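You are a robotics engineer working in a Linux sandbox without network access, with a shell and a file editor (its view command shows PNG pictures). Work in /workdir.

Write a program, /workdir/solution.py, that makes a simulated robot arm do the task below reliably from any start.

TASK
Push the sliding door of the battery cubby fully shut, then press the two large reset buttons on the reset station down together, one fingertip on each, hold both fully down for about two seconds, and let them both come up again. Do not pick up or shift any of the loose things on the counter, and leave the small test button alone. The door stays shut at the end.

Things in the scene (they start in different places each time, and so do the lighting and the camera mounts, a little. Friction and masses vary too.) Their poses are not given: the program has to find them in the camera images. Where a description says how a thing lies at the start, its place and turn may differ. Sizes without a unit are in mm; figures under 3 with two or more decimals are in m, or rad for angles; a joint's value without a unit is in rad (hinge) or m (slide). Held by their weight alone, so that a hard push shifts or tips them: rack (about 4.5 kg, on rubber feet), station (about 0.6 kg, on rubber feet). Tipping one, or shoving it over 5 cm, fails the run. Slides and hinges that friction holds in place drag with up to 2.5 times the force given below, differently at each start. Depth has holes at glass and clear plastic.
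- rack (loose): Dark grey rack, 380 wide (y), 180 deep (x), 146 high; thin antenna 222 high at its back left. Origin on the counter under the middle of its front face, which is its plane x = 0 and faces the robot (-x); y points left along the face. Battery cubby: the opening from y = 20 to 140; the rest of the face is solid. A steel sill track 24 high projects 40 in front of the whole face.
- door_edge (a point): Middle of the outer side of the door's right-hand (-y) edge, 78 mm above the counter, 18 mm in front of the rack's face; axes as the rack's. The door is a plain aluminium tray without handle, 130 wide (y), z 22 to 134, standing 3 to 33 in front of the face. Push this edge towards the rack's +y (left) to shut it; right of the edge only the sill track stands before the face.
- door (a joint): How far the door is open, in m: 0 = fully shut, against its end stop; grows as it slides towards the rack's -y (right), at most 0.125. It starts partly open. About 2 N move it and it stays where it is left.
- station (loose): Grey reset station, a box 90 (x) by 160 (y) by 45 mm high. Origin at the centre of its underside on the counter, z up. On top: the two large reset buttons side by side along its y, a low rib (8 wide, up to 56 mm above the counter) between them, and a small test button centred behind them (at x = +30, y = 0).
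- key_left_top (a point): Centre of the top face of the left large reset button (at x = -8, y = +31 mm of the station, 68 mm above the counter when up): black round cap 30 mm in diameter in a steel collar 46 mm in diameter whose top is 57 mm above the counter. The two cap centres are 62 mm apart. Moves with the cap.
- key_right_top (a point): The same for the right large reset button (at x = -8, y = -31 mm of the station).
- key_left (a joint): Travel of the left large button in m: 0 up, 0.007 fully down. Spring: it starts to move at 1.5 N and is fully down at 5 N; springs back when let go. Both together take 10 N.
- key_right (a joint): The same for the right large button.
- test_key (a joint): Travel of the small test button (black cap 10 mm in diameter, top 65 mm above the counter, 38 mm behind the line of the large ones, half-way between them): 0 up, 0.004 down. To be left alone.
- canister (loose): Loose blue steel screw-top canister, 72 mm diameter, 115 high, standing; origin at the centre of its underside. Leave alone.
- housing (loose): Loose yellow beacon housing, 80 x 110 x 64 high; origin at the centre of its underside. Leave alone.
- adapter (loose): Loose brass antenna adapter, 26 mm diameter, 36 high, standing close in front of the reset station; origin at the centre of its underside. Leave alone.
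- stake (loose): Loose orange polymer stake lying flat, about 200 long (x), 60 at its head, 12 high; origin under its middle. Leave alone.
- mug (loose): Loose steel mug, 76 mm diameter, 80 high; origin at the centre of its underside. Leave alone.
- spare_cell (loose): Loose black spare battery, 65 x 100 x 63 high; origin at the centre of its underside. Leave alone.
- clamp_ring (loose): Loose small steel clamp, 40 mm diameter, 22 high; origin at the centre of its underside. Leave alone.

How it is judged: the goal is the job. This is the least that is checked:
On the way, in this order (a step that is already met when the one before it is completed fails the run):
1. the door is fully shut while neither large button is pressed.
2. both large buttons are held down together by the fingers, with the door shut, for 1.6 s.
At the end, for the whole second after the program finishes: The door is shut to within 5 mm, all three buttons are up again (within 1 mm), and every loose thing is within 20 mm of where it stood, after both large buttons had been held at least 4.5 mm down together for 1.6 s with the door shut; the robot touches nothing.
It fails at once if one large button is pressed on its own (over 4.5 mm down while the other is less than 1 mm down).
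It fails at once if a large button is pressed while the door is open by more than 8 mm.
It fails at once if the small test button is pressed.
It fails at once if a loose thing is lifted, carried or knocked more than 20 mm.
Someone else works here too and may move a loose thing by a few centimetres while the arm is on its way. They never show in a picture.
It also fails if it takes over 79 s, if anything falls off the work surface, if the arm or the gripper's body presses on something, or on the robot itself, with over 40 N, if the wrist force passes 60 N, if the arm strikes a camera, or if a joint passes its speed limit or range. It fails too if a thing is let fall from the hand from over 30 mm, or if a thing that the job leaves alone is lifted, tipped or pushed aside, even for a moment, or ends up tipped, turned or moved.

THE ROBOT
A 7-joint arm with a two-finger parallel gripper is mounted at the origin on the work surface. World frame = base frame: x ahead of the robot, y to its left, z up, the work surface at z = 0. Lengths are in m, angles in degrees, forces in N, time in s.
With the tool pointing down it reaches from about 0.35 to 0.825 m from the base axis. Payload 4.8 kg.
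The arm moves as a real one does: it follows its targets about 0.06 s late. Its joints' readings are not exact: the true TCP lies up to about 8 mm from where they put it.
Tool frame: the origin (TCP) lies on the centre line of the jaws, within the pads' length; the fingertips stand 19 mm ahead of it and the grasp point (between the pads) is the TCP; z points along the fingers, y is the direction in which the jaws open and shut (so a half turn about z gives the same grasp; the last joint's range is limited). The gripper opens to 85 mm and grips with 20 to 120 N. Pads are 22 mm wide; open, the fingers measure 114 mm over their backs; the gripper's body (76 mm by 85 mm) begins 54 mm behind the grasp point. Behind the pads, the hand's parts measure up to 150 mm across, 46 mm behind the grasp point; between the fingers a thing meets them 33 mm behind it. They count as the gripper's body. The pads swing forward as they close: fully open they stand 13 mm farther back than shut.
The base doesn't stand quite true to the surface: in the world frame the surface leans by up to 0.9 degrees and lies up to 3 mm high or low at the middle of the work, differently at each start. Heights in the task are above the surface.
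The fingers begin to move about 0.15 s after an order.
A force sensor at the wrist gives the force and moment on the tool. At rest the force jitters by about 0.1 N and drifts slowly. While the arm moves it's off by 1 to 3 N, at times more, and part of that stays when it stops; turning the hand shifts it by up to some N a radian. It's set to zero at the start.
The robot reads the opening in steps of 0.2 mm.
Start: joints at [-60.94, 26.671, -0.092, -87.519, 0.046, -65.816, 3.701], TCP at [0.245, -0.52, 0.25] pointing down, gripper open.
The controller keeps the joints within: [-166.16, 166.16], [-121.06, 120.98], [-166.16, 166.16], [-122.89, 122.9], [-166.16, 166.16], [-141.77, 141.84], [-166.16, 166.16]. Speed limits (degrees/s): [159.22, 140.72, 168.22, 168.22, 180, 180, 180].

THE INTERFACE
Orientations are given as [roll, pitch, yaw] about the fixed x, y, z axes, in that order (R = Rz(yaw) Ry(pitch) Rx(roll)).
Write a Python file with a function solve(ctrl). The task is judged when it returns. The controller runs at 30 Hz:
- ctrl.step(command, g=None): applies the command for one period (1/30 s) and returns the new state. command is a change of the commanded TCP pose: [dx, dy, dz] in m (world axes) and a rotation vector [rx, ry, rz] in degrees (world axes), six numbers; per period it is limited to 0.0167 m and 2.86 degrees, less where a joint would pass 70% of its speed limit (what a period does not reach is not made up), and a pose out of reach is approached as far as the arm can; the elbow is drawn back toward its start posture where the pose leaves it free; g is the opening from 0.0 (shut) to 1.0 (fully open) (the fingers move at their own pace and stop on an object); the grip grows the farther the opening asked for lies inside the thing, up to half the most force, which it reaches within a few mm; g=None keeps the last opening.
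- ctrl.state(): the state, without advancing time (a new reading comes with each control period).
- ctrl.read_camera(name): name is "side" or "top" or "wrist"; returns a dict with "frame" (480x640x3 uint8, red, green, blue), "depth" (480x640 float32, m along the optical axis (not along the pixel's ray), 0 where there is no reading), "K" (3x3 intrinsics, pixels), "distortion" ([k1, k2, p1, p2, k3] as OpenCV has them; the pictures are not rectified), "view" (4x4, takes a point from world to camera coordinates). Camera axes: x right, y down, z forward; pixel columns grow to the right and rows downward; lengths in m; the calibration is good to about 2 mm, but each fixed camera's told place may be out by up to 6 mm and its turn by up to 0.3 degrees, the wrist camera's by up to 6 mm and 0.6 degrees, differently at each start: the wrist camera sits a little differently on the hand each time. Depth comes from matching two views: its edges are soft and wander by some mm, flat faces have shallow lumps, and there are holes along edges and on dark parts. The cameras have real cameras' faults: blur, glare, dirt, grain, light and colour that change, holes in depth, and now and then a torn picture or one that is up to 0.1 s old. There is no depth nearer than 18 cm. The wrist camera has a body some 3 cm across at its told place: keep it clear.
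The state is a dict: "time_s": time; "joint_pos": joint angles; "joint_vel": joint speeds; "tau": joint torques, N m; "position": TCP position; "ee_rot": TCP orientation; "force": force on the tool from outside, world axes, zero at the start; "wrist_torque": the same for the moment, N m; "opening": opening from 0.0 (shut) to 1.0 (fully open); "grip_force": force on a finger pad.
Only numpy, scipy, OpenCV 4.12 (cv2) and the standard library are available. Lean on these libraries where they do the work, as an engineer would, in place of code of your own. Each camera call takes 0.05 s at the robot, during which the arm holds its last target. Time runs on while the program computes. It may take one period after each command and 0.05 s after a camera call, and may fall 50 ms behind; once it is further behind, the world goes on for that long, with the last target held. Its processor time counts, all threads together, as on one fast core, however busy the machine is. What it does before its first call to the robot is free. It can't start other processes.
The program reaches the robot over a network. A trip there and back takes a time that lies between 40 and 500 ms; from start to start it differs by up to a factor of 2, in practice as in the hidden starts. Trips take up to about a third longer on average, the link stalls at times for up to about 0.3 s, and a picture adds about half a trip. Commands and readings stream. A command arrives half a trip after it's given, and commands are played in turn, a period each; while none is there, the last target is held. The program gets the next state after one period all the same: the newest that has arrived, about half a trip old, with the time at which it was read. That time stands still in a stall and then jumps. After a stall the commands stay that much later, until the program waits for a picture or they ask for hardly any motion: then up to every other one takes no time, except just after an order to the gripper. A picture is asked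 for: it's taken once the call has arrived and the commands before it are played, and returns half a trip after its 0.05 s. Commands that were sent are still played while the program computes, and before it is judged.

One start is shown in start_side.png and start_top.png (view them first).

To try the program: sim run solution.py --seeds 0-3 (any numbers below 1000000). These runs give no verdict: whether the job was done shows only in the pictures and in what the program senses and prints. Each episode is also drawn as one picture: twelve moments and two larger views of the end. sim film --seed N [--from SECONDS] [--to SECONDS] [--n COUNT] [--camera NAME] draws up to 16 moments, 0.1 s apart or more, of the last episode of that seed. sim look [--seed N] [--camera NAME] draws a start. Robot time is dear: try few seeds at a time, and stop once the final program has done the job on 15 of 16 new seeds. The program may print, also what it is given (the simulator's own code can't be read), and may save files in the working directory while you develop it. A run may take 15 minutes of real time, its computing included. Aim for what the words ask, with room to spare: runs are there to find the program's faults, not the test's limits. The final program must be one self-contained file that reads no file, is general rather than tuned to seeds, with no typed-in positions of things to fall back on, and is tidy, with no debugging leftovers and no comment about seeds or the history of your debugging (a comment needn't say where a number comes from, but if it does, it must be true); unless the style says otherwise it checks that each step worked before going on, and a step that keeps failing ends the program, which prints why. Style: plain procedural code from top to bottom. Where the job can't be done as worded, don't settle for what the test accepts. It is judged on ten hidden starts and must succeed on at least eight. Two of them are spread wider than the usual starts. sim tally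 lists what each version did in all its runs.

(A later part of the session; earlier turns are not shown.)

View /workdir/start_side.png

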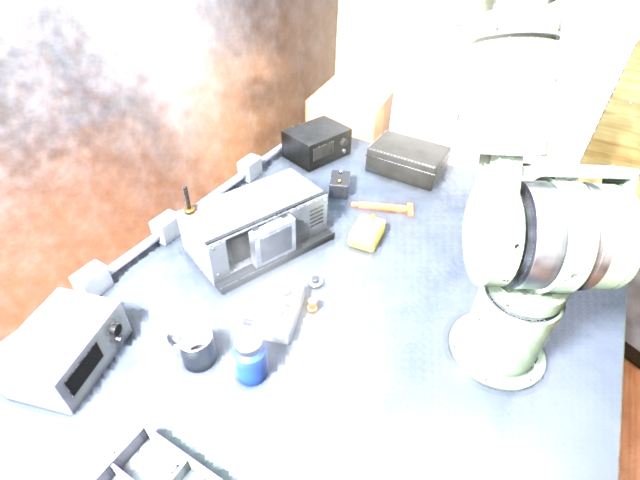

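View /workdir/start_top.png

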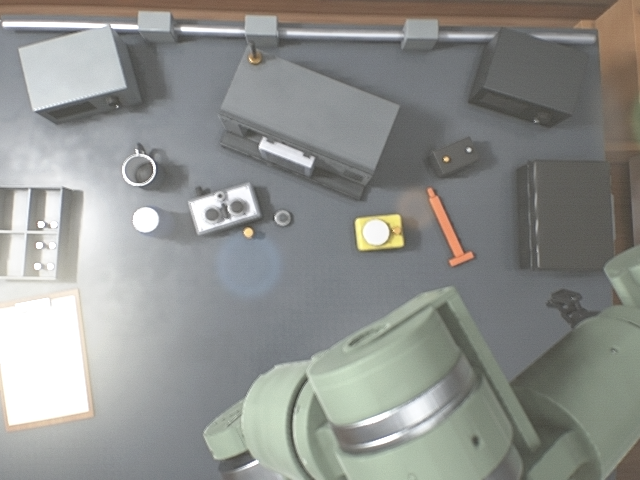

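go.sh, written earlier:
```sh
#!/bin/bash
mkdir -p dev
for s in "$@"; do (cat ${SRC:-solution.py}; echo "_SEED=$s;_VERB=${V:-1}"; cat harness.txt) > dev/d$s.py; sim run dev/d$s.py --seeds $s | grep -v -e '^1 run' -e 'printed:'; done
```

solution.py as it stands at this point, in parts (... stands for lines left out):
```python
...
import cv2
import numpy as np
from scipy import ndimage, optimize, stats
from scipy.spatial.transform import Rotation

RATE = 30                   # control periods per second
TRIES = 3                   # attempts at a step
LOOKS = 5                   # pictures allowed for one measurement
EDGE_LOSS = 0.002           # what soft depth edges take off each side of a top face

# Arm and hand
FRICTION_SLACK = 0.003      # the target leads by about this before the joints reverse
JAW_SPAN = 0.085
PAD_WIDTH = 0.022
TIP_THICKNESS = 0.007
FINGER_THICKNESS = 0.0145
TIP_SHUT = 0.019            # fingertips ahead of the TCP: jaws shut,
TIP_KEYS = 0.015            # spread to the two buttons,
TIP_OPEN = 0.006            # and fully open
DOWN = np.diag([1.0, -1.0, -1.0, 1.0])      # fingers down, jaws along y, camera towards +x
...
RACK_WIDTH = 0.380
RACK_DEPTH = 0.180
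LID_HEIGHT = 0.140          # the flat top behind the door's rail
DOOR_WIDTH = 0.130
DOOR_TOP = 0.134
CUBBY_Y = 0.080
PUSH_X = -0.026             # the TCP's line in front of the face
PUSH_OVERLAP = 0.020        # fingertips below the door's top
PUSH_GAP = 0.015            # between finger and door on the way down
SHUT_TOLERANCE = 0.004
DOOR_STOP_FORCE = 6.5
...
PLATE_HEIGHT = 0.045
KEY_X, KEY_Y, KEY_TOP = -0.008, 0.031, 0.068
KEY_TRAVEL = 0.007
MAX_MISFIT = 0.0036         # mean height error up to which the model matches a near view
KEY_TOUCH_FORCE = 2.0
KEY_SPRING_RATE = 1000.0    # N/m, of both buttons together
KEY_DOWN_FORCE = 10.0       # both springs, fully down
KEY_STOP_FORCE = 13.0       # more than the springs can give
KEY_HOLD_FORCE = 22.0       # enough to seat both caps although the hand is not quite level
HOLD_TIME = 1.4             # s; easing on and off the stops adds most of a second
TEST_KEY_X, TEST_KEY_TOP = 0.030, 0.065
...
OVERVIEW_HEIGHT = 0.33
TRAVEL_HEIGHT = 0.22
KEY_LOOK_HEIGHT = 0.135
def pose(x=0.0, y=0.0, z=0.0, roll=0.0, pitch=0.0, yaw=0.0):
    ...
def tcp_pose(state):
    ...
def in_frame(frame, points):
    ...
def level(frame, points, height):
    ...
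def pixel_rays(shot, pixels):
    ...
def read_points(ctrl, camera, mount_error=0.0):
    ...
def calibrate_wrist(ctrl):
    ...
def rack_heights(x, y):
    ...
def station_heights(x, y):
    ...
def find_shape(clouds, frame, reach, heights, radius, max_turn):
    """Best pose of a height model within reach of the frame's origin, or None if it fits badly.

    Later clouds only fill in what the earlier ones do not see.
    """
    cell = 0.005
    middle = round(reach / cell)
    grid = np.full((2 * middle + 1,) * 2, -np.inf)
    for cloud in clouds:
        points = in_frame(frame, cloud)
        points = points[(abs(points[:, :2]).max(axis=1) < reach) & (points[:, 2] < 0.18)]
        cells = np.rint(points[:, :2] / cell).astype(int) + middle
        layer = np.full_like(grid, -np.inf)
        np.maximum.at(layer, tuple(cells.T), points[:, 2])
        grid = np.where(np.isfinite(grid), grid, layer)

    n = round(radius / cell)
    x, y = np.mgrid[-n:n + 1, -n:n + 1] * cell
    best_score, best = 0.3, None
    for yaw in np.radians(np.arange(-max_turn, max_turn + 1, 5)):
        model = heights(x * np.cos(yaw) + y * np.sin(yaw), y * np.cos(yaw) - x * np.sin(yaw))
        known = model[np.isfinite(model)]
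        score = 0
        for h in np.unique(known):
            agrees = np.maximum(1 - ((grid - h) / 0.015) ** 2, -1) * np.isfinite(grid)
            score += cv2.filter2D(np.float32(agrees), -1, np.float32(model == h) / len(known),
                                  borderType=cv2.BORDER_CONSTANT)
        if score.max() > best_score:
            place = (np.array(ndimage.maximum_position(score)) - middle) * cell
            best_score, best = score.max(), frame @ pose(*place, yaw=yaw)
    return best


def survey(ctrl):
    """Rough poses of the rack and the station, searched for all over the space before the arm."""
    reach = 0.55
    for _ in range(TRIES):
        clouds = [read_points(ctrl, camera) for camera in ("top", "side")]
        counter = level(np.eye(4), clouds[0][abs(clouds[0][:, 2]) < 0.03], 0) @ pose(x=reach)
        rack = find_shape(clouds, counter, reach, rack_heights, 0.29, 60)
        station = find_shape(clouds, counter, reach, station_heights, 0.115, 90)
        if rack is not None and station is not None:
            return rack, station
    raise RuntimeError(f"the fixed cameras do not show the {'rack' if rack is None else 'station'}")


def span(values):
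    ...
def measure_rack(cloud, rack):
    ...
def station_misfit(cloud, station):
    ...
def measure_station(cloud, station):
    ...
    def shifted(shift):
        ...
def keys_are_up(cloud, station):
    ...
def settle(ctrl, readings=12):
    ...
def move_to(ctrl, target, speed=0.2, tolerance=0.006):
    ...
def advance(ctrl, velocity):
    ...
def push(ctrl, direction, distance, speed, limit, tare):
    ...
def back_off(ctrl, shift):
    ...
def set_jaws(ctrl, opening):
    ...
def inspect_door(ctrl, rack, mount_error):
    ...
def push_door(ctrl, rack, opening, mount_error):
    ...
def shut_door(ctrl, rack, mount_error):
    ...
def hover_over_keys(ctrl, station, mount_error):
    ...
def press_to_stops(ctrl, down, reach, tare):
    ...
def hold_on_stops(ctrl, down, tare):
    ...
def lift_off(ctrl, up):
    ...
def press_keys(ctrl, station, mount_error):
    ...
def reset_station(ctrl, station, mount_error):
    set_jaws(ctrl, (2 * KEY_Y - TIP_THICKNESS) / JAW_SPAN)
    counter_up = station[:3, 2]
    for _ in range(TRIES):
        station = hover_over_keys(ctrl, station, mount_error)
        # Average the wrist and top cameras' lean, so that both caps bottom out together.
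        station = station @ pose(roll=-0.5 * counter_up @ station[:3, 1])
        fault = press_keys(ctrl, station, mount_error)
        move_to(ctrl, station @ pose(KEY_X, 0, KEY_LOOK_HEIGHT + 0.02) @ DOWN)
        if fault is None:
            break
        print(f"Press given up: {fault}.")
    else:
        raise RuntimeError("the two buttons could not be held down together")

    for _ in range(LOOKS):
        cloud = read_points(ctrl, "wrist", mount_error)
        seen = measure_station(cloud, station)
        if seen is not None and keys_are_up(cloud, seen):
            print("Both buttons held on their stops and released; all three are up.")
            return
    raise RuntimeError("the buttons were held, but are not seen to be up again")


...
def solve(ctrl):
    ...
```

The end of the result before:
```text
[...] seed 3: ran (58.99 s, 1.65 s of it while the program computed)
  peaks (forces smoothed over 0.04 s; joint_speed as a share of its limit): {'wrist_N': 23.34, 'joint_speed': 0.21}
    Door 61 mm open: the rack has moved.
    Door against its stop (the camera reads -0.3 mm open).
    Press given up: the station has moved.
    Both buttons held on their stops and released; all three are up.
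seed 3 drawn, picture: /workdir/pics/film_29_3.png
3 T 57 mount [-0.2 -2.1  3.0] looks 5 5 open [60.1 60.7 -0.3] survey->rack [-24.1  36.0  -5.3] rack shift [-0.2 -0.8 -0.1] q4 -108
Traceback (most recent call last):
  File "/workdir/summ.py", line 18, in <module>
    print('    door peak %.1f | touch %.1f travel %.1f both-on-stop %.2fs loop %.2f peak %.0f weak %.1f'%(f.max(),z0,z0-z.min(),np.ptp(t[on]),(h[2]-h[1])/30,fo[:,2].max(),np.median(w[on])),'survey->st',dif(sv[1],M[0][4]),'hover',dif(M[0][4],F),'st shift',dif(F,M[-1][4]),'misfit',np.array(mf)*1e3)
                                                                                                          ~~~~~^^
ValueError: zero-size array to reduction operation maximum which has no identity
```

```bash
cd /workdir; python3 - <<'E'
s=open('solution.py').read()
def rep(a,b):
    global s
    assert s.count(a)==1,a
    s=s.replace(a,b)
rep("best_score, best = 0.3, None","best_score, best = MIN_MATCH, None")
rep("EDGE_LOSS = 0.002 ","MIN_MATCH = 0.42            # least score, of 1, at which a shape counts as found\nEDGE_LOSS = 0.002 ")
rep("""            print("Both buttons held on their stops and released; all three are up.")
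""","""            shift = np.linalg.norm(in_frame(station, seen[:3, 3])[:2])
            print(f"Both buttons held and released, all three up (station within {shift * 1000:.1f} mm).")
""")
rep("""    """+'''"""Rough poses of the rack and the station, searched for all over the space before the arm."""''','''    """Rough poses of the rack and the station, searched for everywhere in front of the arm."""''')
open('solution.py','w').write(s)
E
cat solution.py; sim run solution.py --seeds 1000-1007 | grep -v -e printed: -e drawn
```

```text
"""Shut the battery cubby's sliding door, then hold both reset buttons down together.

The fixed cameras place the rack and the station roughly. The wrist camera, calibrated on the
fingertips, measures each again just before it is touched, and the end stops are found by force.
Lengths are in m, forces in N, and poses are 4x4 matrices in the world frame.
"""
import cv2
import numpy as np
from scipy import ndimage, optimize, stats
from scipy.spatial.transform import Rotation

RATE = 30                   # control periods per second
TRIES = 3                   # attempts at a step
LOOKS = 5                   # pictures allowed for one measurement
MIN_MATCH = 0.42            # least score, of 1, at which a shape counts as found
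EDGE_LOSS = 0.002           # what soft depth edges take off each side of a top face

# Arm and hand
FRICTION_SLACK = 0.003      # the target leads by about this before the joints reverse
JAW_SPAN = 0.085
PAD_WIDTH = 0.022
TIP_THICKNESS = 0.007
FINGER_THICKNESS = 0.0145
TIP_SHUT = 0.019            # fingertips ahead of the TCP: jaws shut,
TIP_KEYS = 0.015            # spread to the two buttons,
TIP_OPEN = 0.006            # and fully open
DOWN = np.diag([1.0, -1.0, -1.0, 1.0])      # fingers down, jaws along y, camera towards +x

# Rack
RACK_WIDTH = 0.380
RACK_DEPTH = 0.180
LID_HEIGHT = 0.140          # the flat top behind the door's rail
DOOR_WIDTH = 0.130
DOOR_TOP = 0.134
CUBBY_Y = 0.080
PUSH_X = -0.026             # the TCP's line in front of the face
PUSH_OVERLAP = 0.020        # fingertips below the door's top
PUSH_GAP = 0.015            # between finger and door on the way down
SHUT_TOLERANCE = 0.004
DOOR_STOP_FORCE = 6.5

# Station
PLATE_HEIGHT = 0.045
KEY_X, KEY_Y, KEY_TOP = -0.008, 0.031, 0.068
KEY_TRAVEL = 0.007
MAX_MISFIT = 0.0036         # mean height error up to which the model matches a near view
KEY_TOUCH_FORCE = 2.0
KEY_SPRING_RATE = 1000.0    # N/m, of both buttons together
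KEY_DOWN_FORCE = 10.0       # both springs, fully down
KEY_STOP_FORCE = 13.0       # more than the springs can give
KEY_HOLD_FORCE = 22.0       # enough to seat both caps although the hand is not quite level
HOLD_TIME = 1.4             # s; easing on and off the stops adds most of a second
TEST_KEY_X, TEST_KEY_TOP = 0.030, 0.065

# TCP heights above the counter
OVERVIEW_HEIGHT = 0.33
TRAVEL_HEIGHT = 0.22
KEY_LOOK_HEIGHT = 0.135


# ---------------------------------------------------------------- geometry

def pose(x=0.0, y=0.0, z=0.0, roll=0.0, pitch=0.0, yaw=0.0):
    matrix = np.eye(4)
    matrix[:3, :3] = Rotation.from_euler("xyz", [roll, pitch, yaw]).as_matrix()
    matrix[:3, 3] = x, y, z
    return matrix


def tcp_pose(state):
    return pose(*state["position"], *np.radians(state["ee_rot"]))


def in_frame(frame, points):
    return (points - frame[:3, 3]) @ frame[:3, :3]


def level(frame, points, height):
    """Lift and lean the frame so that a flat face (points in that frame) lies at this height."""
    points = points[::1 + len(points) // 5000]
    design = np.column_stack([points[:, :2], np.ones(len(points))])
    fit = optimize.least_squares(lambda plane: design @ plane - points[:, 2],
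                                 [0, 0, np.median(points[:, 2])], jac=lambda plane: design,
                                 loss="cauchy", f_scale=0.002)
    slope_x, slope_y, z = fit.x
    return frame @ pose(z=z, roll=slope_y, pitch=-slope_x) @ pose(z=-height)


# ---------------------------------------------------------------- seeing

def pixel_rays(shot, pixels):
    pixels = np.asarray(pixels, np.float32).reshape(-1, 1, 2)
    rays = cv2.undistortPoints(pixels, shot["K"], np.asarray(shot["distortion"]))[:, 0]
    return np.column_stack([rays, np.ones(len(rays))])


def read_points(ctrl, camera, mount_error=0.0):
    """World points of one depth picture, without the stray ones that fringe large holes."""
    for _ in range(LOOKS):
        shot = ctrl.read_camera(camera)
        holes = np.uint8(shot["depth"] <= 0)
        kernel = np.ones((9, 9), np.uint8)
        fringe = cv2.dilate(cv2.morphologyEx(holes, cv2.MORPH_OPEN, kernel), kernel)
        rows, cols = np.nonzero((holes | fringe) == 0)
        if len(rows) > 0.1 * holes.size:
            rays = pixel_rays(shot, np.column_stack([cols, rows]))
            return in_frame(shot["view"], rays * shot["depth"][rows, cols, None] + mount_error)
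    raise RuntimeError(f"the {camera} camera gives no depth")


def calibrate_wrist(ctrl):
    """The wrist camera's mounting error, in its own axes, from the open fingertips' corners.

    The fingers are too near for depth, so they show as a silhouette in any light.
    """
    corners = np.array([[PAD_WIDTH / 2, side * JAW_SPAN / 2, TIP_OPEN, 1] for side in (-1, 1)])
    half, search, bleed = 16, 36, 2     # pixels; the silhouette bleeds past the finger's edge
    left_tip = np.zeros((2 * half, 2 * half), np.float32)
    left_tip[half - bleed:, :half + bleed] = 1
    errors = []
    for _ in range(2 * LOOKS):
        shot = ctrl.read_camera("wrist")
        told = (corners @ (shot["view"] @ tcp_pose(ctrl.state())).T)[:, :3]
        holes = np.float32(shot["depth"] <= 0)
        pixels = []
        for corner, template in zip(told, (left_tip, cv2.flip(left_tip, 1))):
            u, v = np.rint(shot["K"] @ corner / corner[2]).astype(int)[:2]
            reach = search + half
            window = holes[v - reach:v + reach, u - reach:u + reach]
            du, dv = cv2.minMaxLoc(cv2.matchTemplate(window, template, cv2.TM_SQDIFF))[2]
            pixels.append([u + du - search - 0.5, v + dv - search - 0.5])
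        rays = pixel_rays(shot, pixels)
        seen = rays * JAW_SPAN / np.linalg.norm(rays[1] - rays[0])
        if np.linalg.norm(told - seen, axis=1).max() < 0.013:
            errors.append((told - seen).mean(axis=0))
        if len(errors) == 3:
            return np.median(errors, axis=0)
    raise RuntimeError("the wrist camera does not see the fingertips where they should be")


def rack_heights(x, y):
    """The rack and a strip of counter around it, from above; NaN where anything may stand."""
    h = np.full(x.shape, np.nan)
    h[(x > -0.06) & (x < RACK_DEPTH + 0.02) & (abs(y) < RACK_WIDTH / 2 + 0.02)] = 0
    h[(x > -0.04) & (x < 0)] = np.nan
    h[(x >= 0) & (x < RACK_DEPTH) & (abs(y) < RACK_WIDTH / 2)] = LID_HEIGHT
    return h


def station_heights(x, y):
    """The same for the station: counter, box, collars and caps."""
    h = np.full(x.shape, np.nan)
    h[(abs(x) < 0.060) & (abs(y) < 0.095)] = 0
    h[(abs(x) < 0.045) & (abs(y) < 0.080)] = PLATE_HEIGHT
    from_key = np.hypot(x - KEY_X, abs(y) - KEY_Y)
    h[from_key < 0.023] = 0.057
    h[from_key < 0.015] = KEY_TOP
    return h


def find_shape(clouds, frame, reach, heights, radius, max_turn):
    """Best pose of a height model within reach of the frame's origin, or None if it fits badly.

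    Later clouds only fill in what the earlier ones do not see.
    """
    cell = 0.005
    middle = round(reach / cell)
    grid = np.full((2 * middle + 1,) * 2, -np.inf)
    for cloud in clouds:
        points = in_frame(frame, cloud)
        points = points[(abs(points[:, :2]).max(axis=1) < reach) & (points[:, 2] < 0.18)]
        cells = np.rint(points[:, :2] / cell).astype(int) + middle
        layer = np.full_like(grid, -np.inf)
        np.maximum.at(layer, tuple(cells.T), points[:, 2])
        grid = np.where(np.isfinite(grid), grid, layer)

    n = round(radius / cell)
    x, y = np.mgrid[-n:n + 1, -n:n + 1] * cell
    best_score, best = MIN_MATCH, None
    for yaw in np.radians(np.arange(-max_turn, max_turn + 1, 5)):
        model = heights(x * np.cos(yaw) + y * np.sin(yaw), y * np.cos(yaw) - x * np.sin(yaw))
        known = model[np.isfinite(model)]
        score = 0
        for h in np.unique(known):
            agrees = np.maximum(1 - ((grid - h) / 0.015) ** 2, -1) * np.isfinite(grid)
            score += cv2.filter2D(np.float32(agrees), -1, np.float32(model == h) / len(known),
                                  borderType=cv2.BORDER_CONSTANT)
        if score.max() > best_score:
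            place = (np.array(ndimage.maximum_position(score)) - middle) * cell
            best_score, best = score.max(), frame @ pose(*place, yaw=yaw)
    return best


def survey(ctrl):
    """Rough poses of the rack and the station, searched for everywhere in front of the arm."""
    reach = 0.55
    for _ in range(TRIES):
        clouds = [read_points(ctrl, camera) for camera in ("top", "side")]
        counter = level(np.eye(4), clouds[0][abs(clouds[0][:, 2]) < 0.03], 0) @ pose(x=reach)
        rack = find_shape(clouds, counter, reach, rack_heights, 0.29, 60)
        station = find_shape(clouds, counter, reach, station_heights, 0.115, 90)
        if rack is not None and station is not None:
            return rack, station
    raise RuntimeError(f"the fixed cameras do not show the {'rack' if rack is None else 'station'}")


def span(values):
    """The two ends of the longest unbroken run of values."""
    values = np.sort(values)
    run = max(np.split(values, np.nonzero(np.diff(values) > 0.015)[0] + 1), key=len)
    return np.percentile(run, [0.3, 99.7]) + [-EDGE_LOSS, EDGE_LOSS]


def measure_rack(cloud, rack):
    """Fit the rack's pose to its lid and front edge, which leaves its y as it was.

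    Returns the pose and the y spans of the lid and the door in it, or None.
    """
    points = in_frame(rack, cloud)
    x, y, z = points.T
    lid = (x > 0.02) & (x < 0.12) & (abs(y) < 0.16) & (abs(z - LID_HEIGHT) < 0.02)
    if lid.sum() < 1000:
        return None
    rack = level(rack, points[lid], LID_HEIGHT)

    x, y, z = in_frame(rack, cloud).T
    top = (abs(x) < 0.10) & (abs(y) < 0.15) & (abs(z - LID_HEIGHT - 0.004) < 0.006)
    front, bins, _ = stats.binned_statistic(y[top], x[top], lambda v: np.percentile(v, 1), bins=30)
    seen = np.isfinite(front)
    slope, offset = stats.siegelslopes(front[seen], (bins[1:] + bins[:-1])[seen] / 2)
    rack = rack @ pose(x=offset, yaw=-np.arctan(slope))

    x, y, z = in_frame(rack, cloud).T
    lid = (x > 0.015) & (x < 0.06) & (abs(z - LID_HEIGHT) < 0.004)
    door = (x > -0.028) & (x < -0.012) & (abs(z - DOOR_TOP) < 0.004)
    if min(lid.sum(), door.sum()) < 200:
        return None
    return rack, span(y[lid]), span(y[door])


def station_misfit(cloud, station):
    """Mean height error of the points on and around the station; outliers count as 12 mm."""
    x, y, z = in_frame(station, cloud).T
    return np.nanmean(np.minimum(abs(z - station_heights(x, y)), 0.012))


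def measure_station(cloud, station):
    """The station's pose from a near view, or None if it is not close to where it was."""
    station = find_shape([cloud], station, 0.2, station_heights, 0.115, 30)
    if station is None:
        return None
    points = in_frame(station, cloud)
    model = station_heights(points[:, 0], points[:, 1])
    station = level(station, points[model == PLATE_HEIGHT], PLATE_HEIGHT)
    near = cloud[np.isfinite(model)][::4]

    def shifted(shift):
        return station @ pose(shift[0], shift[1], yaw=shift[2])

    simplex = np.vstack([np.zeros(3), np.diag([0.004, 0.004, 0.06])])
    fit = optimize.minimize(lambda shift: station_misfit(near, shifted(shift)), simplex[0],
                            method="Nelder-Mead",
                            options={"initial_simplex": simplex, "xatol": 5e-4, "maxfev": 120})
    return shifted(fit.x) if fit.fun < MAX_MISFIT else None


def keys_are_up(cloud, station):
    """Whether all three caps are seen at their full height."""
    x, y, z = in_frame(station, cloud).T
    for cap_x, cap_y, radius, top in ((KEY_X, KEY_Y, 0.012, KEY_TOP), (KEY_X, -KEY_Y, 0.012, KEY_TOP),
                                      (TEST_KEY_X, 0, 0.003, TEST_KEY_TOP)):
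        cap = z[np.hypot(x - cap_x, y - cap_y) < radius]
        if len(cap) == 0 or np.median(cap) < top - 0.003:
            return False
    return True


# ---------------------------------------------------------------- moving

def settle(ctrl, readings=12):
    """Hold the target until the arm is seen at rest; returns the TCP pose and the mean force."""
    fresh = [ctrl.state()]
    for _ in range(3 * RATE):
        state = ctrl.step(np.zeros(6))
        if state["time_s"] > fresh[-1]["time_s"]:
            fresh.append(state)
        if len(fresh) > readings and np.linalg.norm(state["position"] - fresh[-5]["position"]) < 2e-4:
            break
    return tcp_pose(fresh[-1]), np.mean([s["force"] for s in fresh[-4:]], axis=0)


def move_to(ctrl, target, speed=0.2, tolerance=0.006):
    """Move through free space in a straight line, then make up what the arm fell short by."""
    here = tcp_pose(ctrl.state())
    for _ in range(TRIES):
        shift = target[:3, 3] - here[:3, 3]
        turn = Rotation.from_matrix(target[:3, :3] @ here[:3, :3].T).as_rotvec(degrees=True)
        duration = max(np.linalg.norm(shift) / speed, np.linalg.norm(turn) / 40) + 0.25
        progress = (1 - np.cos(np.linspace(0, np.pi, round(duration * RATE)))) / 2
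        for share in np.diff(progress):
            ctrl.step(np.r_[shift, turn] * share)
        here, _ = settle(ctrl)
        miss = np.linalg.norm(target[:3, 3] - here[:3, 3])
        if miss < tolerance:
            return
    if miss > tolerance + 0.004:
        raise RuntimeError(f"the arm stays {miss * 1000:.0f} mm short of {target[:3, 3].round(3)}")


def advance(ctrl, velocity):
    """Move for one period; if the link has stalled, hold still until readings come again."""
    before = ctrl.state()["time_s"]
    state = ctrl.step(np.r_[velocity / RATE, 0, 0, 0])
    while state["time_s"] == before:
        state = ctrl.step(np.zeros(6))
    return state


def push(ctrl, direction, distance, speed, limit, tare):
    """Advance until the force against the motion passes the limit; says whether it did."""
    for _ in range(round(distance / speed * RATE)):
        if (tare - advance(ctrl, direction * speed)["force"]) @ direction > limit:
            return True
    return False


def back_off(ctrl, shift):
    for _ in range(RATE // 2):
        ctrl.step(np.r_[shift / (RATE // 2), 0, 0, 0])
    settle(ctrl)


def set_jaws(ctrl, opening):
    for _ in range(3 * RATE):
        if abs(ctrl.step(np.zeros(6), opening)["opening"] - opening) < 0.02:
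            return
    raise RuntimeError("the gripper does not reach the opening asked for")


# ---------------------------------------------------------------- the door

def inspect_door(ctrl, rack, mount_error):
    """Look at the rack's whole front; returns the rack's pose and how far the door is open."""
    for look in range(LOOKS):
        move_to(ctrl, rack @ pose(-0.05, 0, OVERVIEW_HEIGHT + 0.01 * look) @ DOWN, tolerance=0.015)
        found = measure_rack(read_points(ctrl, "wrist", mount_error), rack)
        if found is None:
            continue
        rack, lid, door = found
        rack = rack @ pose(y=lid.mean())
        if abs(np.ptp(lid) - RACK_WIDTH) < 0.009 and abs(np.ptp(door) - DOOR_WIDTH) < 0.006:
            return rack, CUBBY_Y - (door.mean() - lid.mean())
    raise RuntimeError("the wrist camera cannot make out the rack and its door")


def push_door(ctrl, rack, opening, mount_error):
    """Push the door to its stop with the side of the shut fingers; returns what went wrong."""
    edge = CUBBY_Y - DOOR_WIDTH / 2 - opening
    standoff = FINGER_THICKNESS + PUSH_GAP
    move_to(ctrl, rack @ pose(PUSH_X - 0.01, edge - standoff, TRAVEL_HEIGHT) @ DOWN)
    found = measure_rack(read_points(ctrl, "wrist", mount_error), rack)
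    if found is None:
        return "the door's edge is not in view"
    near_rack, _, door = found
    start = near_rack @ pose(PUSH_X, door[0] - standoff, DOOR_TOP + TIP_SHUT)
    if np.linalg.norm(in_frame(rack, start[:3, 3])[:2] - [PUSH_X, edge - standoff]) > 0.008:
        return "the rack has moved"
    left, up = start[:3, 1], start[:3, 2]

    clearance = 0.025
    move_to(ctrl, start @ pose(z=clearance) @ DOWN, speed=0.1, tolerance=0.003)
    _, tare = settle(ctrl)
    if push(ctrl, -up, clearance + PUSH_OVERLAP, 0.025, 6.0, tare):
        back_off(ctrl, 0.05 * up)
        return "the fingers met something on the way down beside the door"

    _, tare = settle(ctrl)
    slow_zone = 0.005
    stopped = push(ctrl, left, PUSH_GAP + opening - slow_zone, 0.025, DOOR_STOP_FORCE + 4, tare)
    if not stopped:
        drag = (tare - ctrl.state()["force"]) @ left
        stopped = push(ctrl, left, 3 * slow_zone, 0.002, max(DOOR_STOP_FORCE, drag + 2.5), tare)
    back_off(ctrl, -0.015 * left)
    back_off(ctrl, 0.06 * up)
    return None if stopped else "the door's end stop was not felt"


def shut_door(ctrl, rack, mount_error):
    set_jaws(ctrl, 0.0)
    rack, opening = inspect_door(ctrl, rack, mount_error)
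    for _ in range(TRIES):
        fault = push_door(ctrl, rack, opening, mount_error)
        rack, opening = inspect_door(ctrl, rack, mount_error)
        if fault is None and opening < SHUT_TOLERANCE:
            print(f"Door against its stop (the camera reads {opening * 1000:.1f} mm open).")
            return
        print(f"Door {opening * 1000:.0f} mm open: {fault or 'it stopped early'}.")
    raise RuntimeError("the door does not shut, so the buttons were left alone")


# ---------------------------------------------------------------- the buttons

def hover_over_keys(ctrl, station, mount_error):
    """Follow the station until it is seen right under the hand; returns its pose."""
    height = TRAVEL_HEIGHT
    for _ in range(LOOKS + 1):
        move_to(ctrl, station @ pose(KEY_X, 0, height) @ DOWN)
        seen = measure_station(read_points(ctrl, "wrist", mount_error), station)
        if seen is None:
            height = TRAVEL_HEIGHT
        elif height == KEY_LOOK_HEIGHT and np.linalg.norm(seen[:3, 3] - station[:3, 3]) < 0.005:
            return seen
        else:
            station, height = seen, KEY_LOOK_HEIGHT
    raise RuntimeError("the wrist camera cannot make out the reset station")


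def press_to_stops(ctrl, down, reach, tare):
    """Find the caps within reach and ease them onto their stops; says whether both went down.

    The arm is stiff and its readings come late, so it slows to a crawl as the travel runs out.
    """
    start = touch = ctrl.state()["position"] @ down
    speed, felt = 0.0, []
    for _ in range(12 * RATE):
        state = advance(ctrl, down * speed)
        depth, load = state["position"] @ down, (tare - state["force"]) @ down
        felt.append((depth, load))
        if load < KEY_TOUCH_FORCE:
            touch = depth
        if touch - start > reach:
            return False
        if load > KEY_STOP_FORCE:
            # Just before its stop, one spring alone would give under half of KEY_DOWN_FORCE.
            springs = [force for place, force in felt if 0.0005 < depth - place < 0.0015]
            return len(springs) > 0 and np.median(springs) > 0.65 * KEY_DOWN_FORCE
        to_go = min(KEY_TRAVEL - (depth - touch), (KEY_DOWN_FORCE - load) / KEY_SPRING_RATE)
        speed = np.clip(1.3 * to_go, 0.0007, 0.005)
    return False


def hold_on_stops(ctrl, down, tare):
    """Keep a steady load on the buttons; says whether they stayed down throughout."""
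    state = ctrl.state()
    since = state["time_s"]
    for _ in range(round(3 * HOLD_TIME * RATE)):
        load = (tare - state["force"]) @ down
        if load < KEY_DOWN_FORCE:
            since = state["time_s"]
        if state["time_s"] - since >= HOLD_TIME:
            return True
        speed = np.interp(load - KEY_HOLD_FORCE, [-5, 0, 4, 20], [0.0007, 0, -0.0003, -0.004])
        state = advance(ctrl, down * speed)
    return False


def lift_off(ctrl, up):
    """Let the buttons rise, steering out the arm's swerve, which would drag the station along."""
    anchor = ctrl.state()["position"]
    push(ctrl, up, FRICTION_SLACK, 0.015, np.inf, 0)
    moved = np.zeros(3)
    for _ in range(6 * RATE):
        swerve = moved - up * (moved @ up)
        moved = advance(ctrl, 0.004 * up - np.clip(2.5 * swerve, -0.003, 0.003))["position"] - anchor
        if moved @ up > KEY_TRAVEL + 0.001:
            break
    settle(ctrl)


def press_keys(ctrl, station, mount_error):
    """Press, hold and release both buttons; returns what went wrong."""
    up = station[:3, 2]
    move_to(ctrl, station @ pose(KEY_X, 0, KEY_TOP + TIP_KEYS + 0.010) @ DOWN,
            speed=0.06, tolerance=0.002)
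    if station_misfit(read_points(ctrl, "wrist", mount_error), station) > MAX_MISFIT:
        return "the station has moved"
    here, tare = settle(ctrl)
    above_caps = in_frame(station, here[:3, 3])[2] - TIP_KEYS - KEY_TOP

    fault = None
    if not press_to_stops(ctrl, -up, above_caps + 0.007, tare):
        fault = "the two buttons were not felt going down to their stops"
    elif not hold_on_stops(ctrl, -up, tare):
        fault = "the buttons did not stay down"
    lift_off(ctrl, up)
    return fault


def reset_station(ctrl, station, mount_error):
    set_jaws(ctrl, (2 * KEY_Y - TIP_THICKNESS) / JAW_SPAN)
    counter_up = station[:3, 2]
    for _ in range(TRIES):
        station = hover_over_keys(ctrl, station, mount_error)
        # Average the wrist and top cameras' lean, so that both caps bottom out together.
        station = station @ pose(roll=-0.5 * counter_up @ station[:3, 1])
        fault = press_keys(ctrl, station, mount_error)
        move_to(ctrl, station @ pose(KEY_X, 0, KEY_LOOK_HEIGHT + 0.02) @ DOWN)
        if fault is None:
            break
        print(f"Press given up: {fault}.")
    else:
        raise RuntimeError("the two buttons could not be held down together")

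    for _ in range(LOOKS):
        cloud = read_points(ctrl, "wrist", mount_error)
        seen = measure_station(cloud, station)
        if seen is not None and keys_are_up(cloud, seen):
            shift = np.linalg.norm(in_frame(station, seen[:3, 3])[:2])
            print(f"Both buttons held and released, all three up (station within {shift * 1000:.1f} mm).")
            return
    raise RuntimeError("the buttons were held, but are not seen to be up again")


# ---------------------------------------------------------------- the job

def solve(ctrl):
    cv2.setNumThreads(1)
    try:
        mount_error = calibrate_wrist(ctrl)
        rack, station = survey(ctrl)
        shut_door(ctrl, rack, mount_error)
        reset_station(ctrl, station, mount_error)
    except RuntimeError as reason:
        print(f"Stopped: {reason}.")
seed 1000: ran (49.13 s, 0.78 s of it while the program computed)
  peaks (forces smoothed over 0.04 s; joint_speed as a share of its limit): {'wrist_N': 23.13, 'joint_speed': 0.17}
    Door against its stop (the camera reads 0.2 mm open).
    Both buttons held and released, all three up (station within 1.8 mm).
seed 1001: ran (47.21 s, 0.8 s of it while the program computed)
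  peaks (forces smoothed over 0.04 s; joint_speed as a share of its limit): {'wrist_N': 23.38, 'joint_speed': 0.27}
    Door against its stop (the camera reads 0.7 mm open).
    Both buttons held and released, all three up (station within 1.5 mm).
seed 1002: ran (46.3 s, 0.77 s of it while the program computed)
  peaks (forces smoothed over 0.04 s; joint_speed as a share of its limit): {'wrist_N': 24.04, 'joint_speed': 0.17}
    Door against its stop (the camera reads 0.7 mm open).
    Both buttons held and released, all three up (station within 2.1 mm).
seed 1003: ran (48.76 s, 0.78 s of it while the program computed)
  peaks (forces smoothed over 0.04 s; joint_speed as a share of its limit): {'wrist_N': 23.98, 'joint_speed': 0.19}
    Door against its stop (the camera reads 0.4 mm open).
    Both buttons held and released, all three up (station within 0.3 mm).
seed 1004: ran (49.75 s, 0.77 s of it while the program computed)
  peaks (forces smoothed over 0.04 s; joint_speed as a share of its limit): {'wrist_N': 22.41, 'joint_speed': 0.2}
    Door against its stop (the camera reads 0.3 mm open).
    Both buttons held and released, all three up (station within 1.0 mm).
seed 1005: ran (50.1 s, 0.73 s of it while the program computed)
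  peaks (forces smoothed over 0.04 s; joint_speed as a share of its limit): {'wrist_N': 24.01, 'joint_speed': 0.18}
    Door against its stop (the camera reads 0.2 mm open).
    Both buttons held and released, all three up (station within 3.6 mm).
seed 1006: ran (47.97 s, 0.73 s of it while the program computed)
  peaks (forces smoothed over 0.04 s; joint_speed as a share of its limit): {'wrist_N': 23.07, 'joint_speed': 0.23}
    Door against its stop (the camera reads 0.8 mm open).
    Both buttons held and released, all three up (station within 0.1 mm).
seed 1007: ran (50.33 s, 0.72 s of it while the program computed)
  peaks (forces smoothed over 0.04 s; joint_speed as a share of its limit): {'wrist_N': 23.04, 'joint_speed': 0.19}
    Door against its stop (the camera reads -0.6 mm open).
    Both buttons held and released, all three up (station within 2.7 mm).
8 run
```

```bash
cd /workdir; sim run solution.py --seeds 1008-1015 | grep -v -e printed: -e drawn; sim tally | tail -8; ls pics | grep _10[01][0-9]
python3 - <<'E'
import cv2,glob,numpy as np
t=[]
for s in range(1000,1016):
    f=glob.glob(f'pics/film_*_{s}.png')
    if not f: continue
    a=cv2.imread(f[0]);t.append(np.hstack([cv2.resize(a[40:200,30:230],(330,264)),cv2.resize(a[490:650,930:1130],(330,264)),cv2.resize(a[675:,:600],(330,264))]))
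if len(t)%2:t.append(t[0]*0)
cv2.imwrite('o0.png',np.vstack([np.hstack(t[i:i+2]) for i in range(0,len(t),2)]))
E
```

View /workdir/o0.png

```text
seed 1008: ran (51.13 s, 0.78 s of it while the program computed)
  peaks (forces smoothed over 0.04 s; joint_speed as a share of its limit): {'wrist_N': 23.21, 'joint_speed': 0.24}
    Door against its stop (the camera reads 0.7 mm open).
    Both buttons held and released, all three up (station within 0.7 mm).
seed 1009: ran (47.86 s, 0.71 s of it while the program computed)
  peaks (forces smoothed over 0.04 s; joint_speed as a share of its limit): {'wrist_N': 22.92, 'joint_speed': 0.23}
    Door against its stop (the camera reads -0.0 mm open).
    Both buttons held and released, all three up (station within 3.4 mm).
seed 1010: ran (50.68 s, 0.72 s of it while the program computed)
  peaks (forces smoothed over 0.04 s; joint_speed as a share of its limit): {'wrist_N': 23.04, 'joint_speed': 0.23}
    Door against its stop (the camera reads 0.6 mm open).
    Both buttons held and released, all three up (station within 1.5 mm).
seed 1011: ran (47.48 s, 0.73 s of it while the program computed)
  peaks (forces smoothed over 0.04 s; joint_speed as a share of its limit): {'wrist_N': 23.14, 'joint_speed': 0.16}
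    Door against its stop (the camera reads 0.1 mm open).
    Both buttons held and released, all three up (station within 0.4 mm).
seed 1012: ran (49.89 s, 0.78 s of it while the program computed)
  peaks (forces smoothed over 0.04 s; joint_speed as a share of its limit): {'wrist_N': 23.57, 'joint_speed': 0.36}
    Door against its stop (the camera reads 1.0 mm open).
    Both buttons held and released, all three up (station within 3.3 mm).
seed 1013: ran (46.33 s, 0.77 s of it while the program computed)
  peaks (forces smoothed over 0.04 s; joint_speed as a share of its limit): {'wrist_N': 22.95, 'joint_speed': 0.24}
    Door against its stop (the camera reads 0.8 mm open).
    Both buttons held and released, all three up (station within 2.0 mm).
seed 1014: ran (48.51 s, 0.75 s of it while the program computed)
  peaks (forces smoothed over 0.04 s; joint_speed as a share of its limit): {'wrist_N': 22.98, 'joint_speed': 0.2}
    Door against its stop (the camera reads -0.2 mm open).
    Both buttons held and released, all three up (station within 0.2 mm).
seed 1015: ran (47.43 s, 0.72 s of it while the program computed)
  peaks (forces smoothed over 0.04 s; joint_speed as a share of its limit): {'wrist_N': 22.44, 'joint_speed': 0.24}
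    Door against its stop (the camera reads 0.3 mm open).
    Both buttons held and released, all three up (station within 0.3 mm).
8 run
version 15, dev/d11.py: 1 runs, on seeds 11; peak wrist force 24 N, highest fall 0 mm, largest shift of a thing to be left alone 0 mm
version 16, dev/d4.py: 1 runs, on seeds 4; peak wrist force 22 N, highest fall 0 mm, largest shift of a thing to be left alone 0 mm
version 17, dev/d17.py: 1 runs, on seeds 17; peak wrist force 23 N, highest fall 0 mm, largest shift of a thing to be left alone 0 mm
version 18, dev/d19.py: 1 runs, on seeds 19; peak wrist force 24 N, highest fall 0 mm, largest shift of a thing to be left alone 0 mm
version 19, dev/d31.py: 1 runs, on seeds 31; peak wrist force 20 N, highest fall 0 mm, largest shift of a thing to be left alone 0 mm
version 20, dev/d5.py: 1 runs, on seeds 5; peak wrist force 23 N, highest fall 0 mm, largest shift of a thing to be left alone 0 mm
version 21, dev/d3.py: 1 runs, on seeds 3; peak wrist force 23 N, highest fall 0 mm, largest shift of a thing to be left alone 0 mm
version 22, solution.py as it stands: 16 runs, on seeds 1000-1015; peak wrist force 24 N, highest fall 0 mm, largest shift of a thing to be left alone 0 mm
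film_37_1000.png
film_37_1001.png
film_37_1002.png
film_37_1003.png
film_37_1004.png
film_37_1005.png
film_37_1006.png
film_37_1007.png
film_45_1008.png
film_45_1009.png
film_45_1010.png
film_45_1011.png
film_45_1012.png
film_45_1013.png
film_45_1014.png
film_45_1015.png
```

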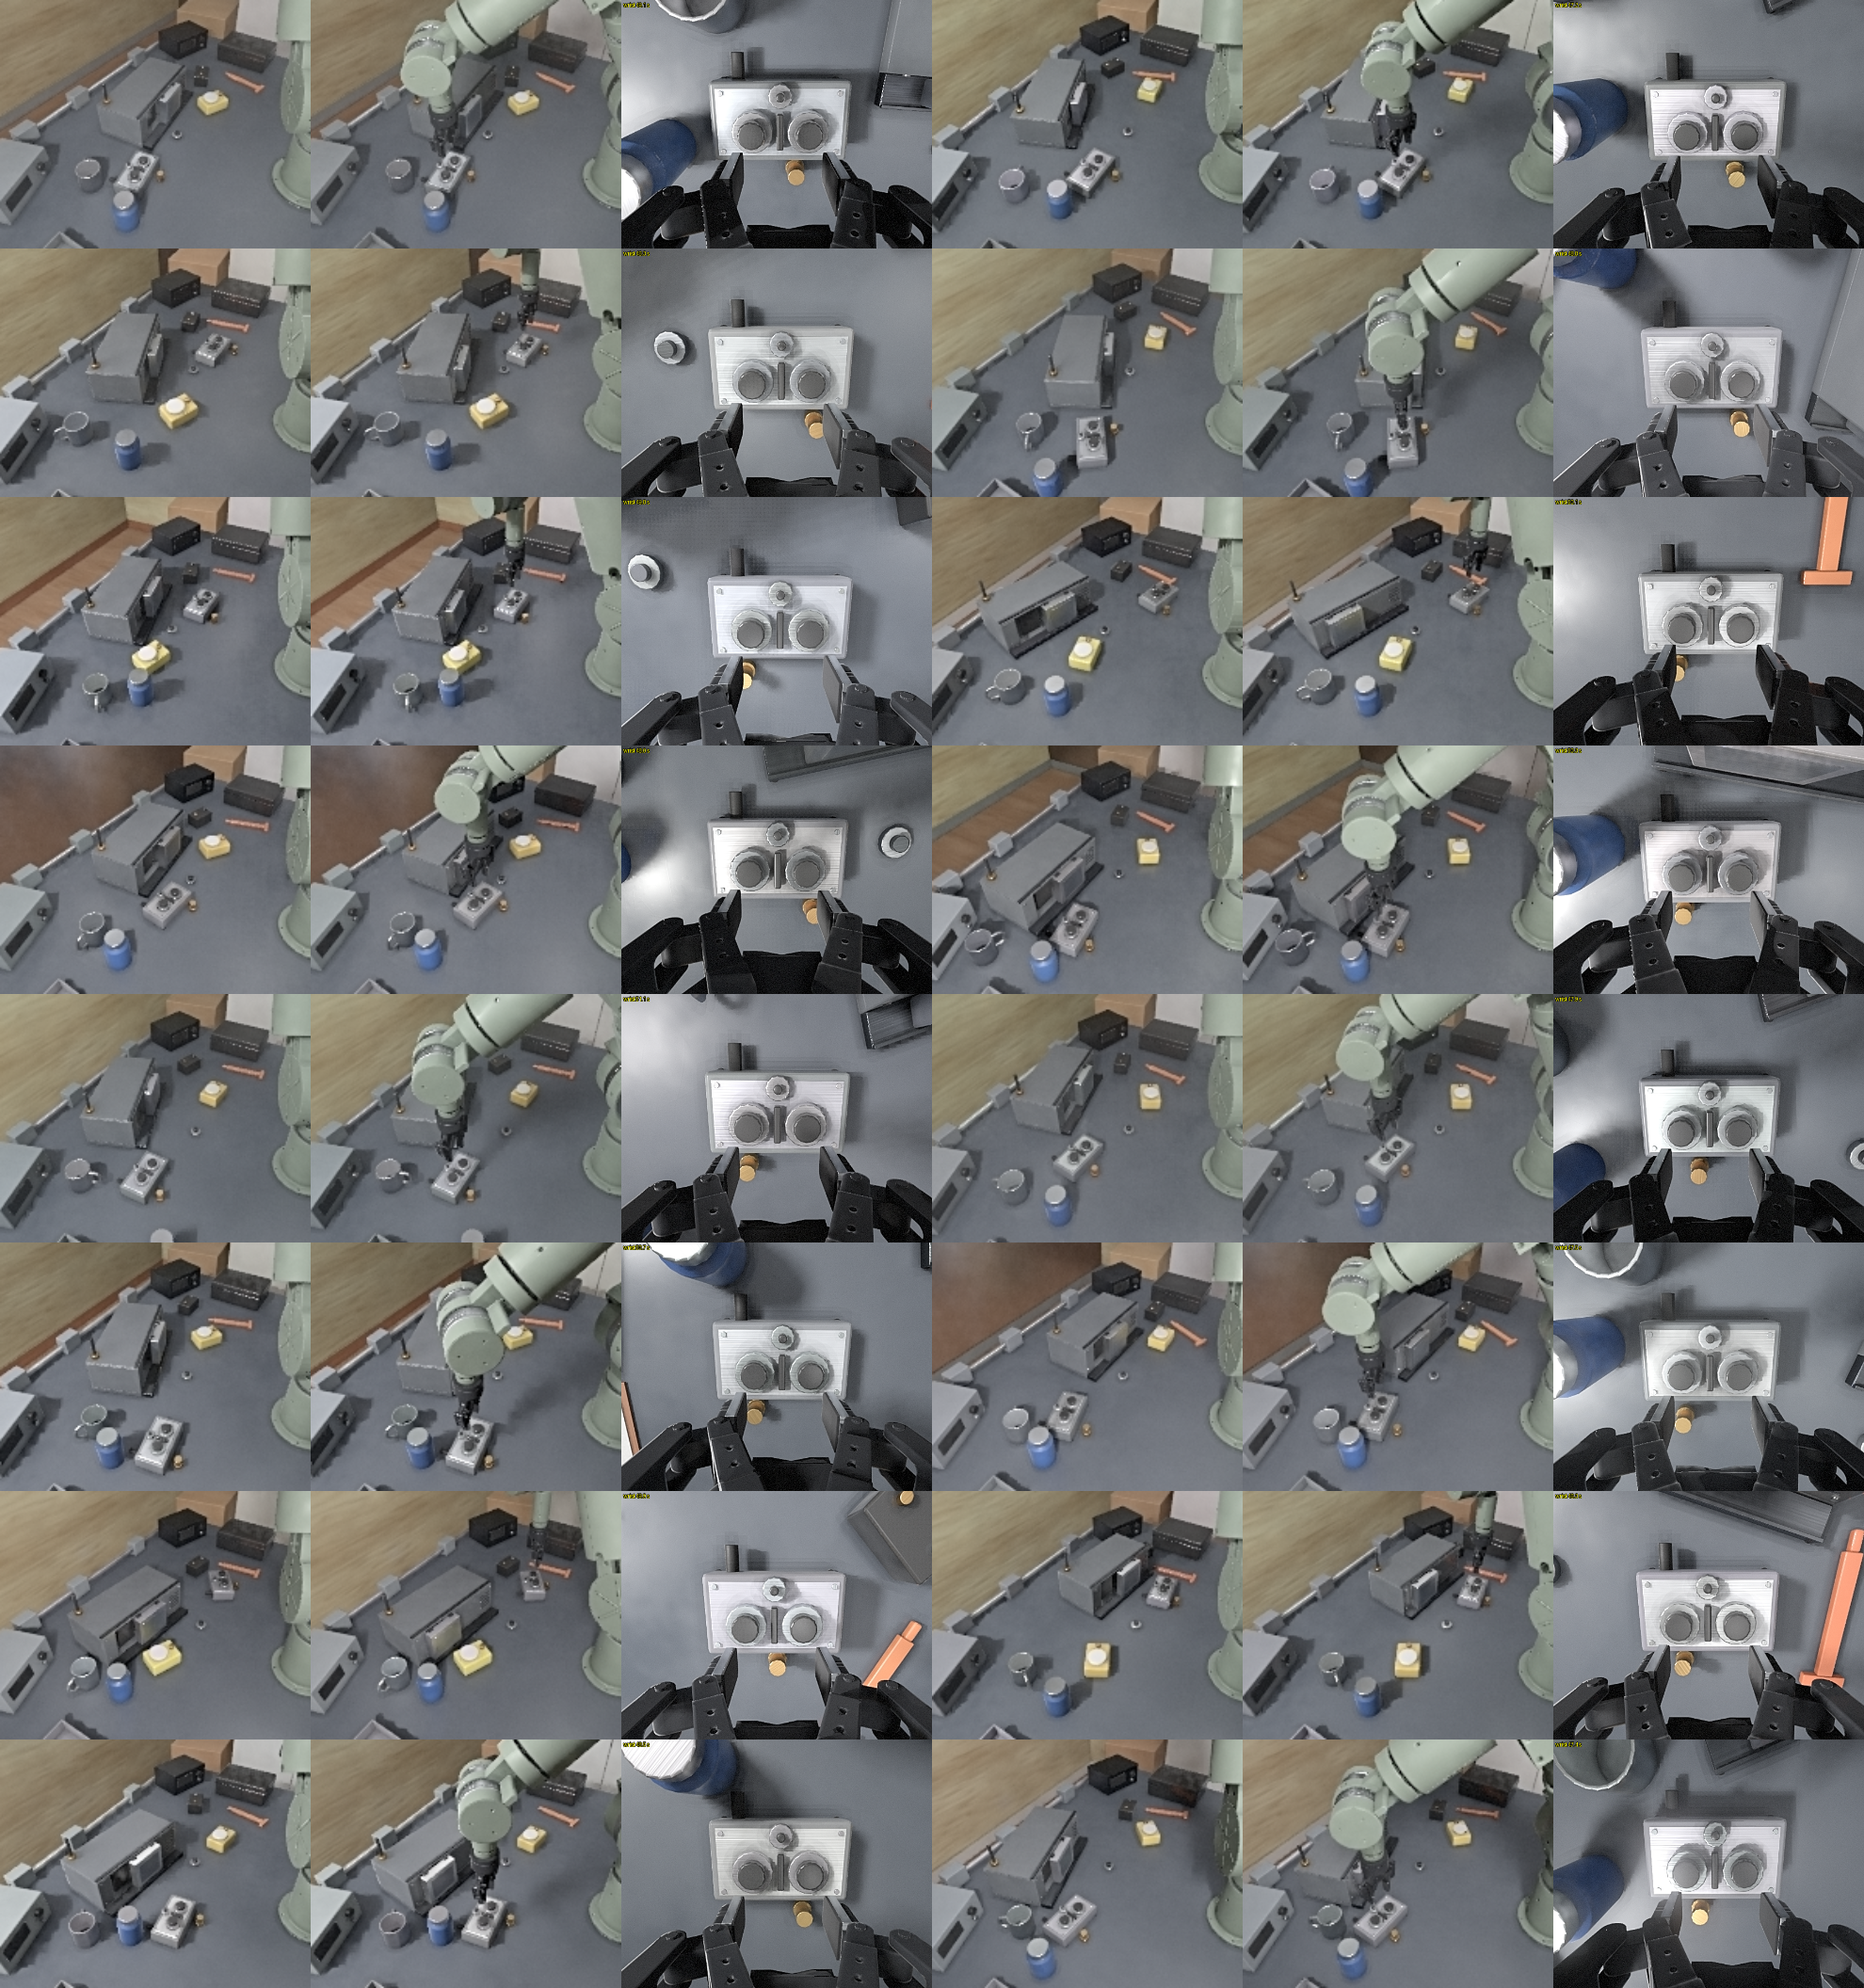

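```bash
cd /workdir; sim tally | head -15; rm -rf dev data __pycache__ base.py lib.py probe.py probe2.py v.py tr.py summ.py inj.py go.sh harness.txt o?.png; ls
```

```text
versions 1-10: 18 runs
version 11, dev/d2.py: 1 runs, on seeds 2; peak wrist force 22 N, highest fall 0 mm, largest shift of a thing to be left alone 0 mm
version 12, dev/d1.py: 1 runs, on seeds 1; peak wrist force 22 N, highest fall 0 mm, largest shift of a thing to be left alone 0 mm
version 13, dev/d11.py: 1 runs, on seeds 11; peak wrist force 22 N, highest fall 0 mm, largest shift of a thing to be left alone 0 mm
version 14, dev/d4.py: 1 runs, on seeds 4; peak wrist force 21 N, highest fall 0 mm, largest shift of a thing to be left alone 0 mm
version 15, dev/d11.py: 1 runs, on seeds 11; peak wrist force 24 N, highest fall 0 mm, largest shift of a thing to be left alone 0 mm
version 16, dev/d4.py: 1 runs, on seeds 4; peak wrist force 22 N, highest fall 0 mm, largest shift of a thing to be left alone 0 mm
version 17, dev/d17.py: 1 runs, on seeds 17; peak wrist force 23 N, highest fall 0 mm, largest shift of a thing to be left alone 0 mm
version 18, dev/d19.py: 1 runs, on seeds 19; peak wrist force 24 N, highest fall 0 mm, largest shift of a thing to be left alone 0 mm
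version 19, dev/d31.py: 1 runs, on seeds 31; peak wrist force 20 N, highest fall 0 mm, largest shift of a thing to be left alone 0 mm
version 20, dev/d5.py: 1 runs, on seeds 5; peak wrist force 23 N, highest fall 0 mm, largest shift of a thing to be left alone 0 mm
version 21, dev/d3.py: 1 runs, on seeds 3; peak wrist force 23 N, highest fall 0 mm, largest shift of a thing to be left alone 0 mm
version 22, solution.py as it stands: 16 runs, on seeds 1000-1015; peak wrist force 24 N, highest fall 0 mm, largest shift of a thing to be left alone 0 mm
pics
solution.py
start_side.png
start_top.png
```

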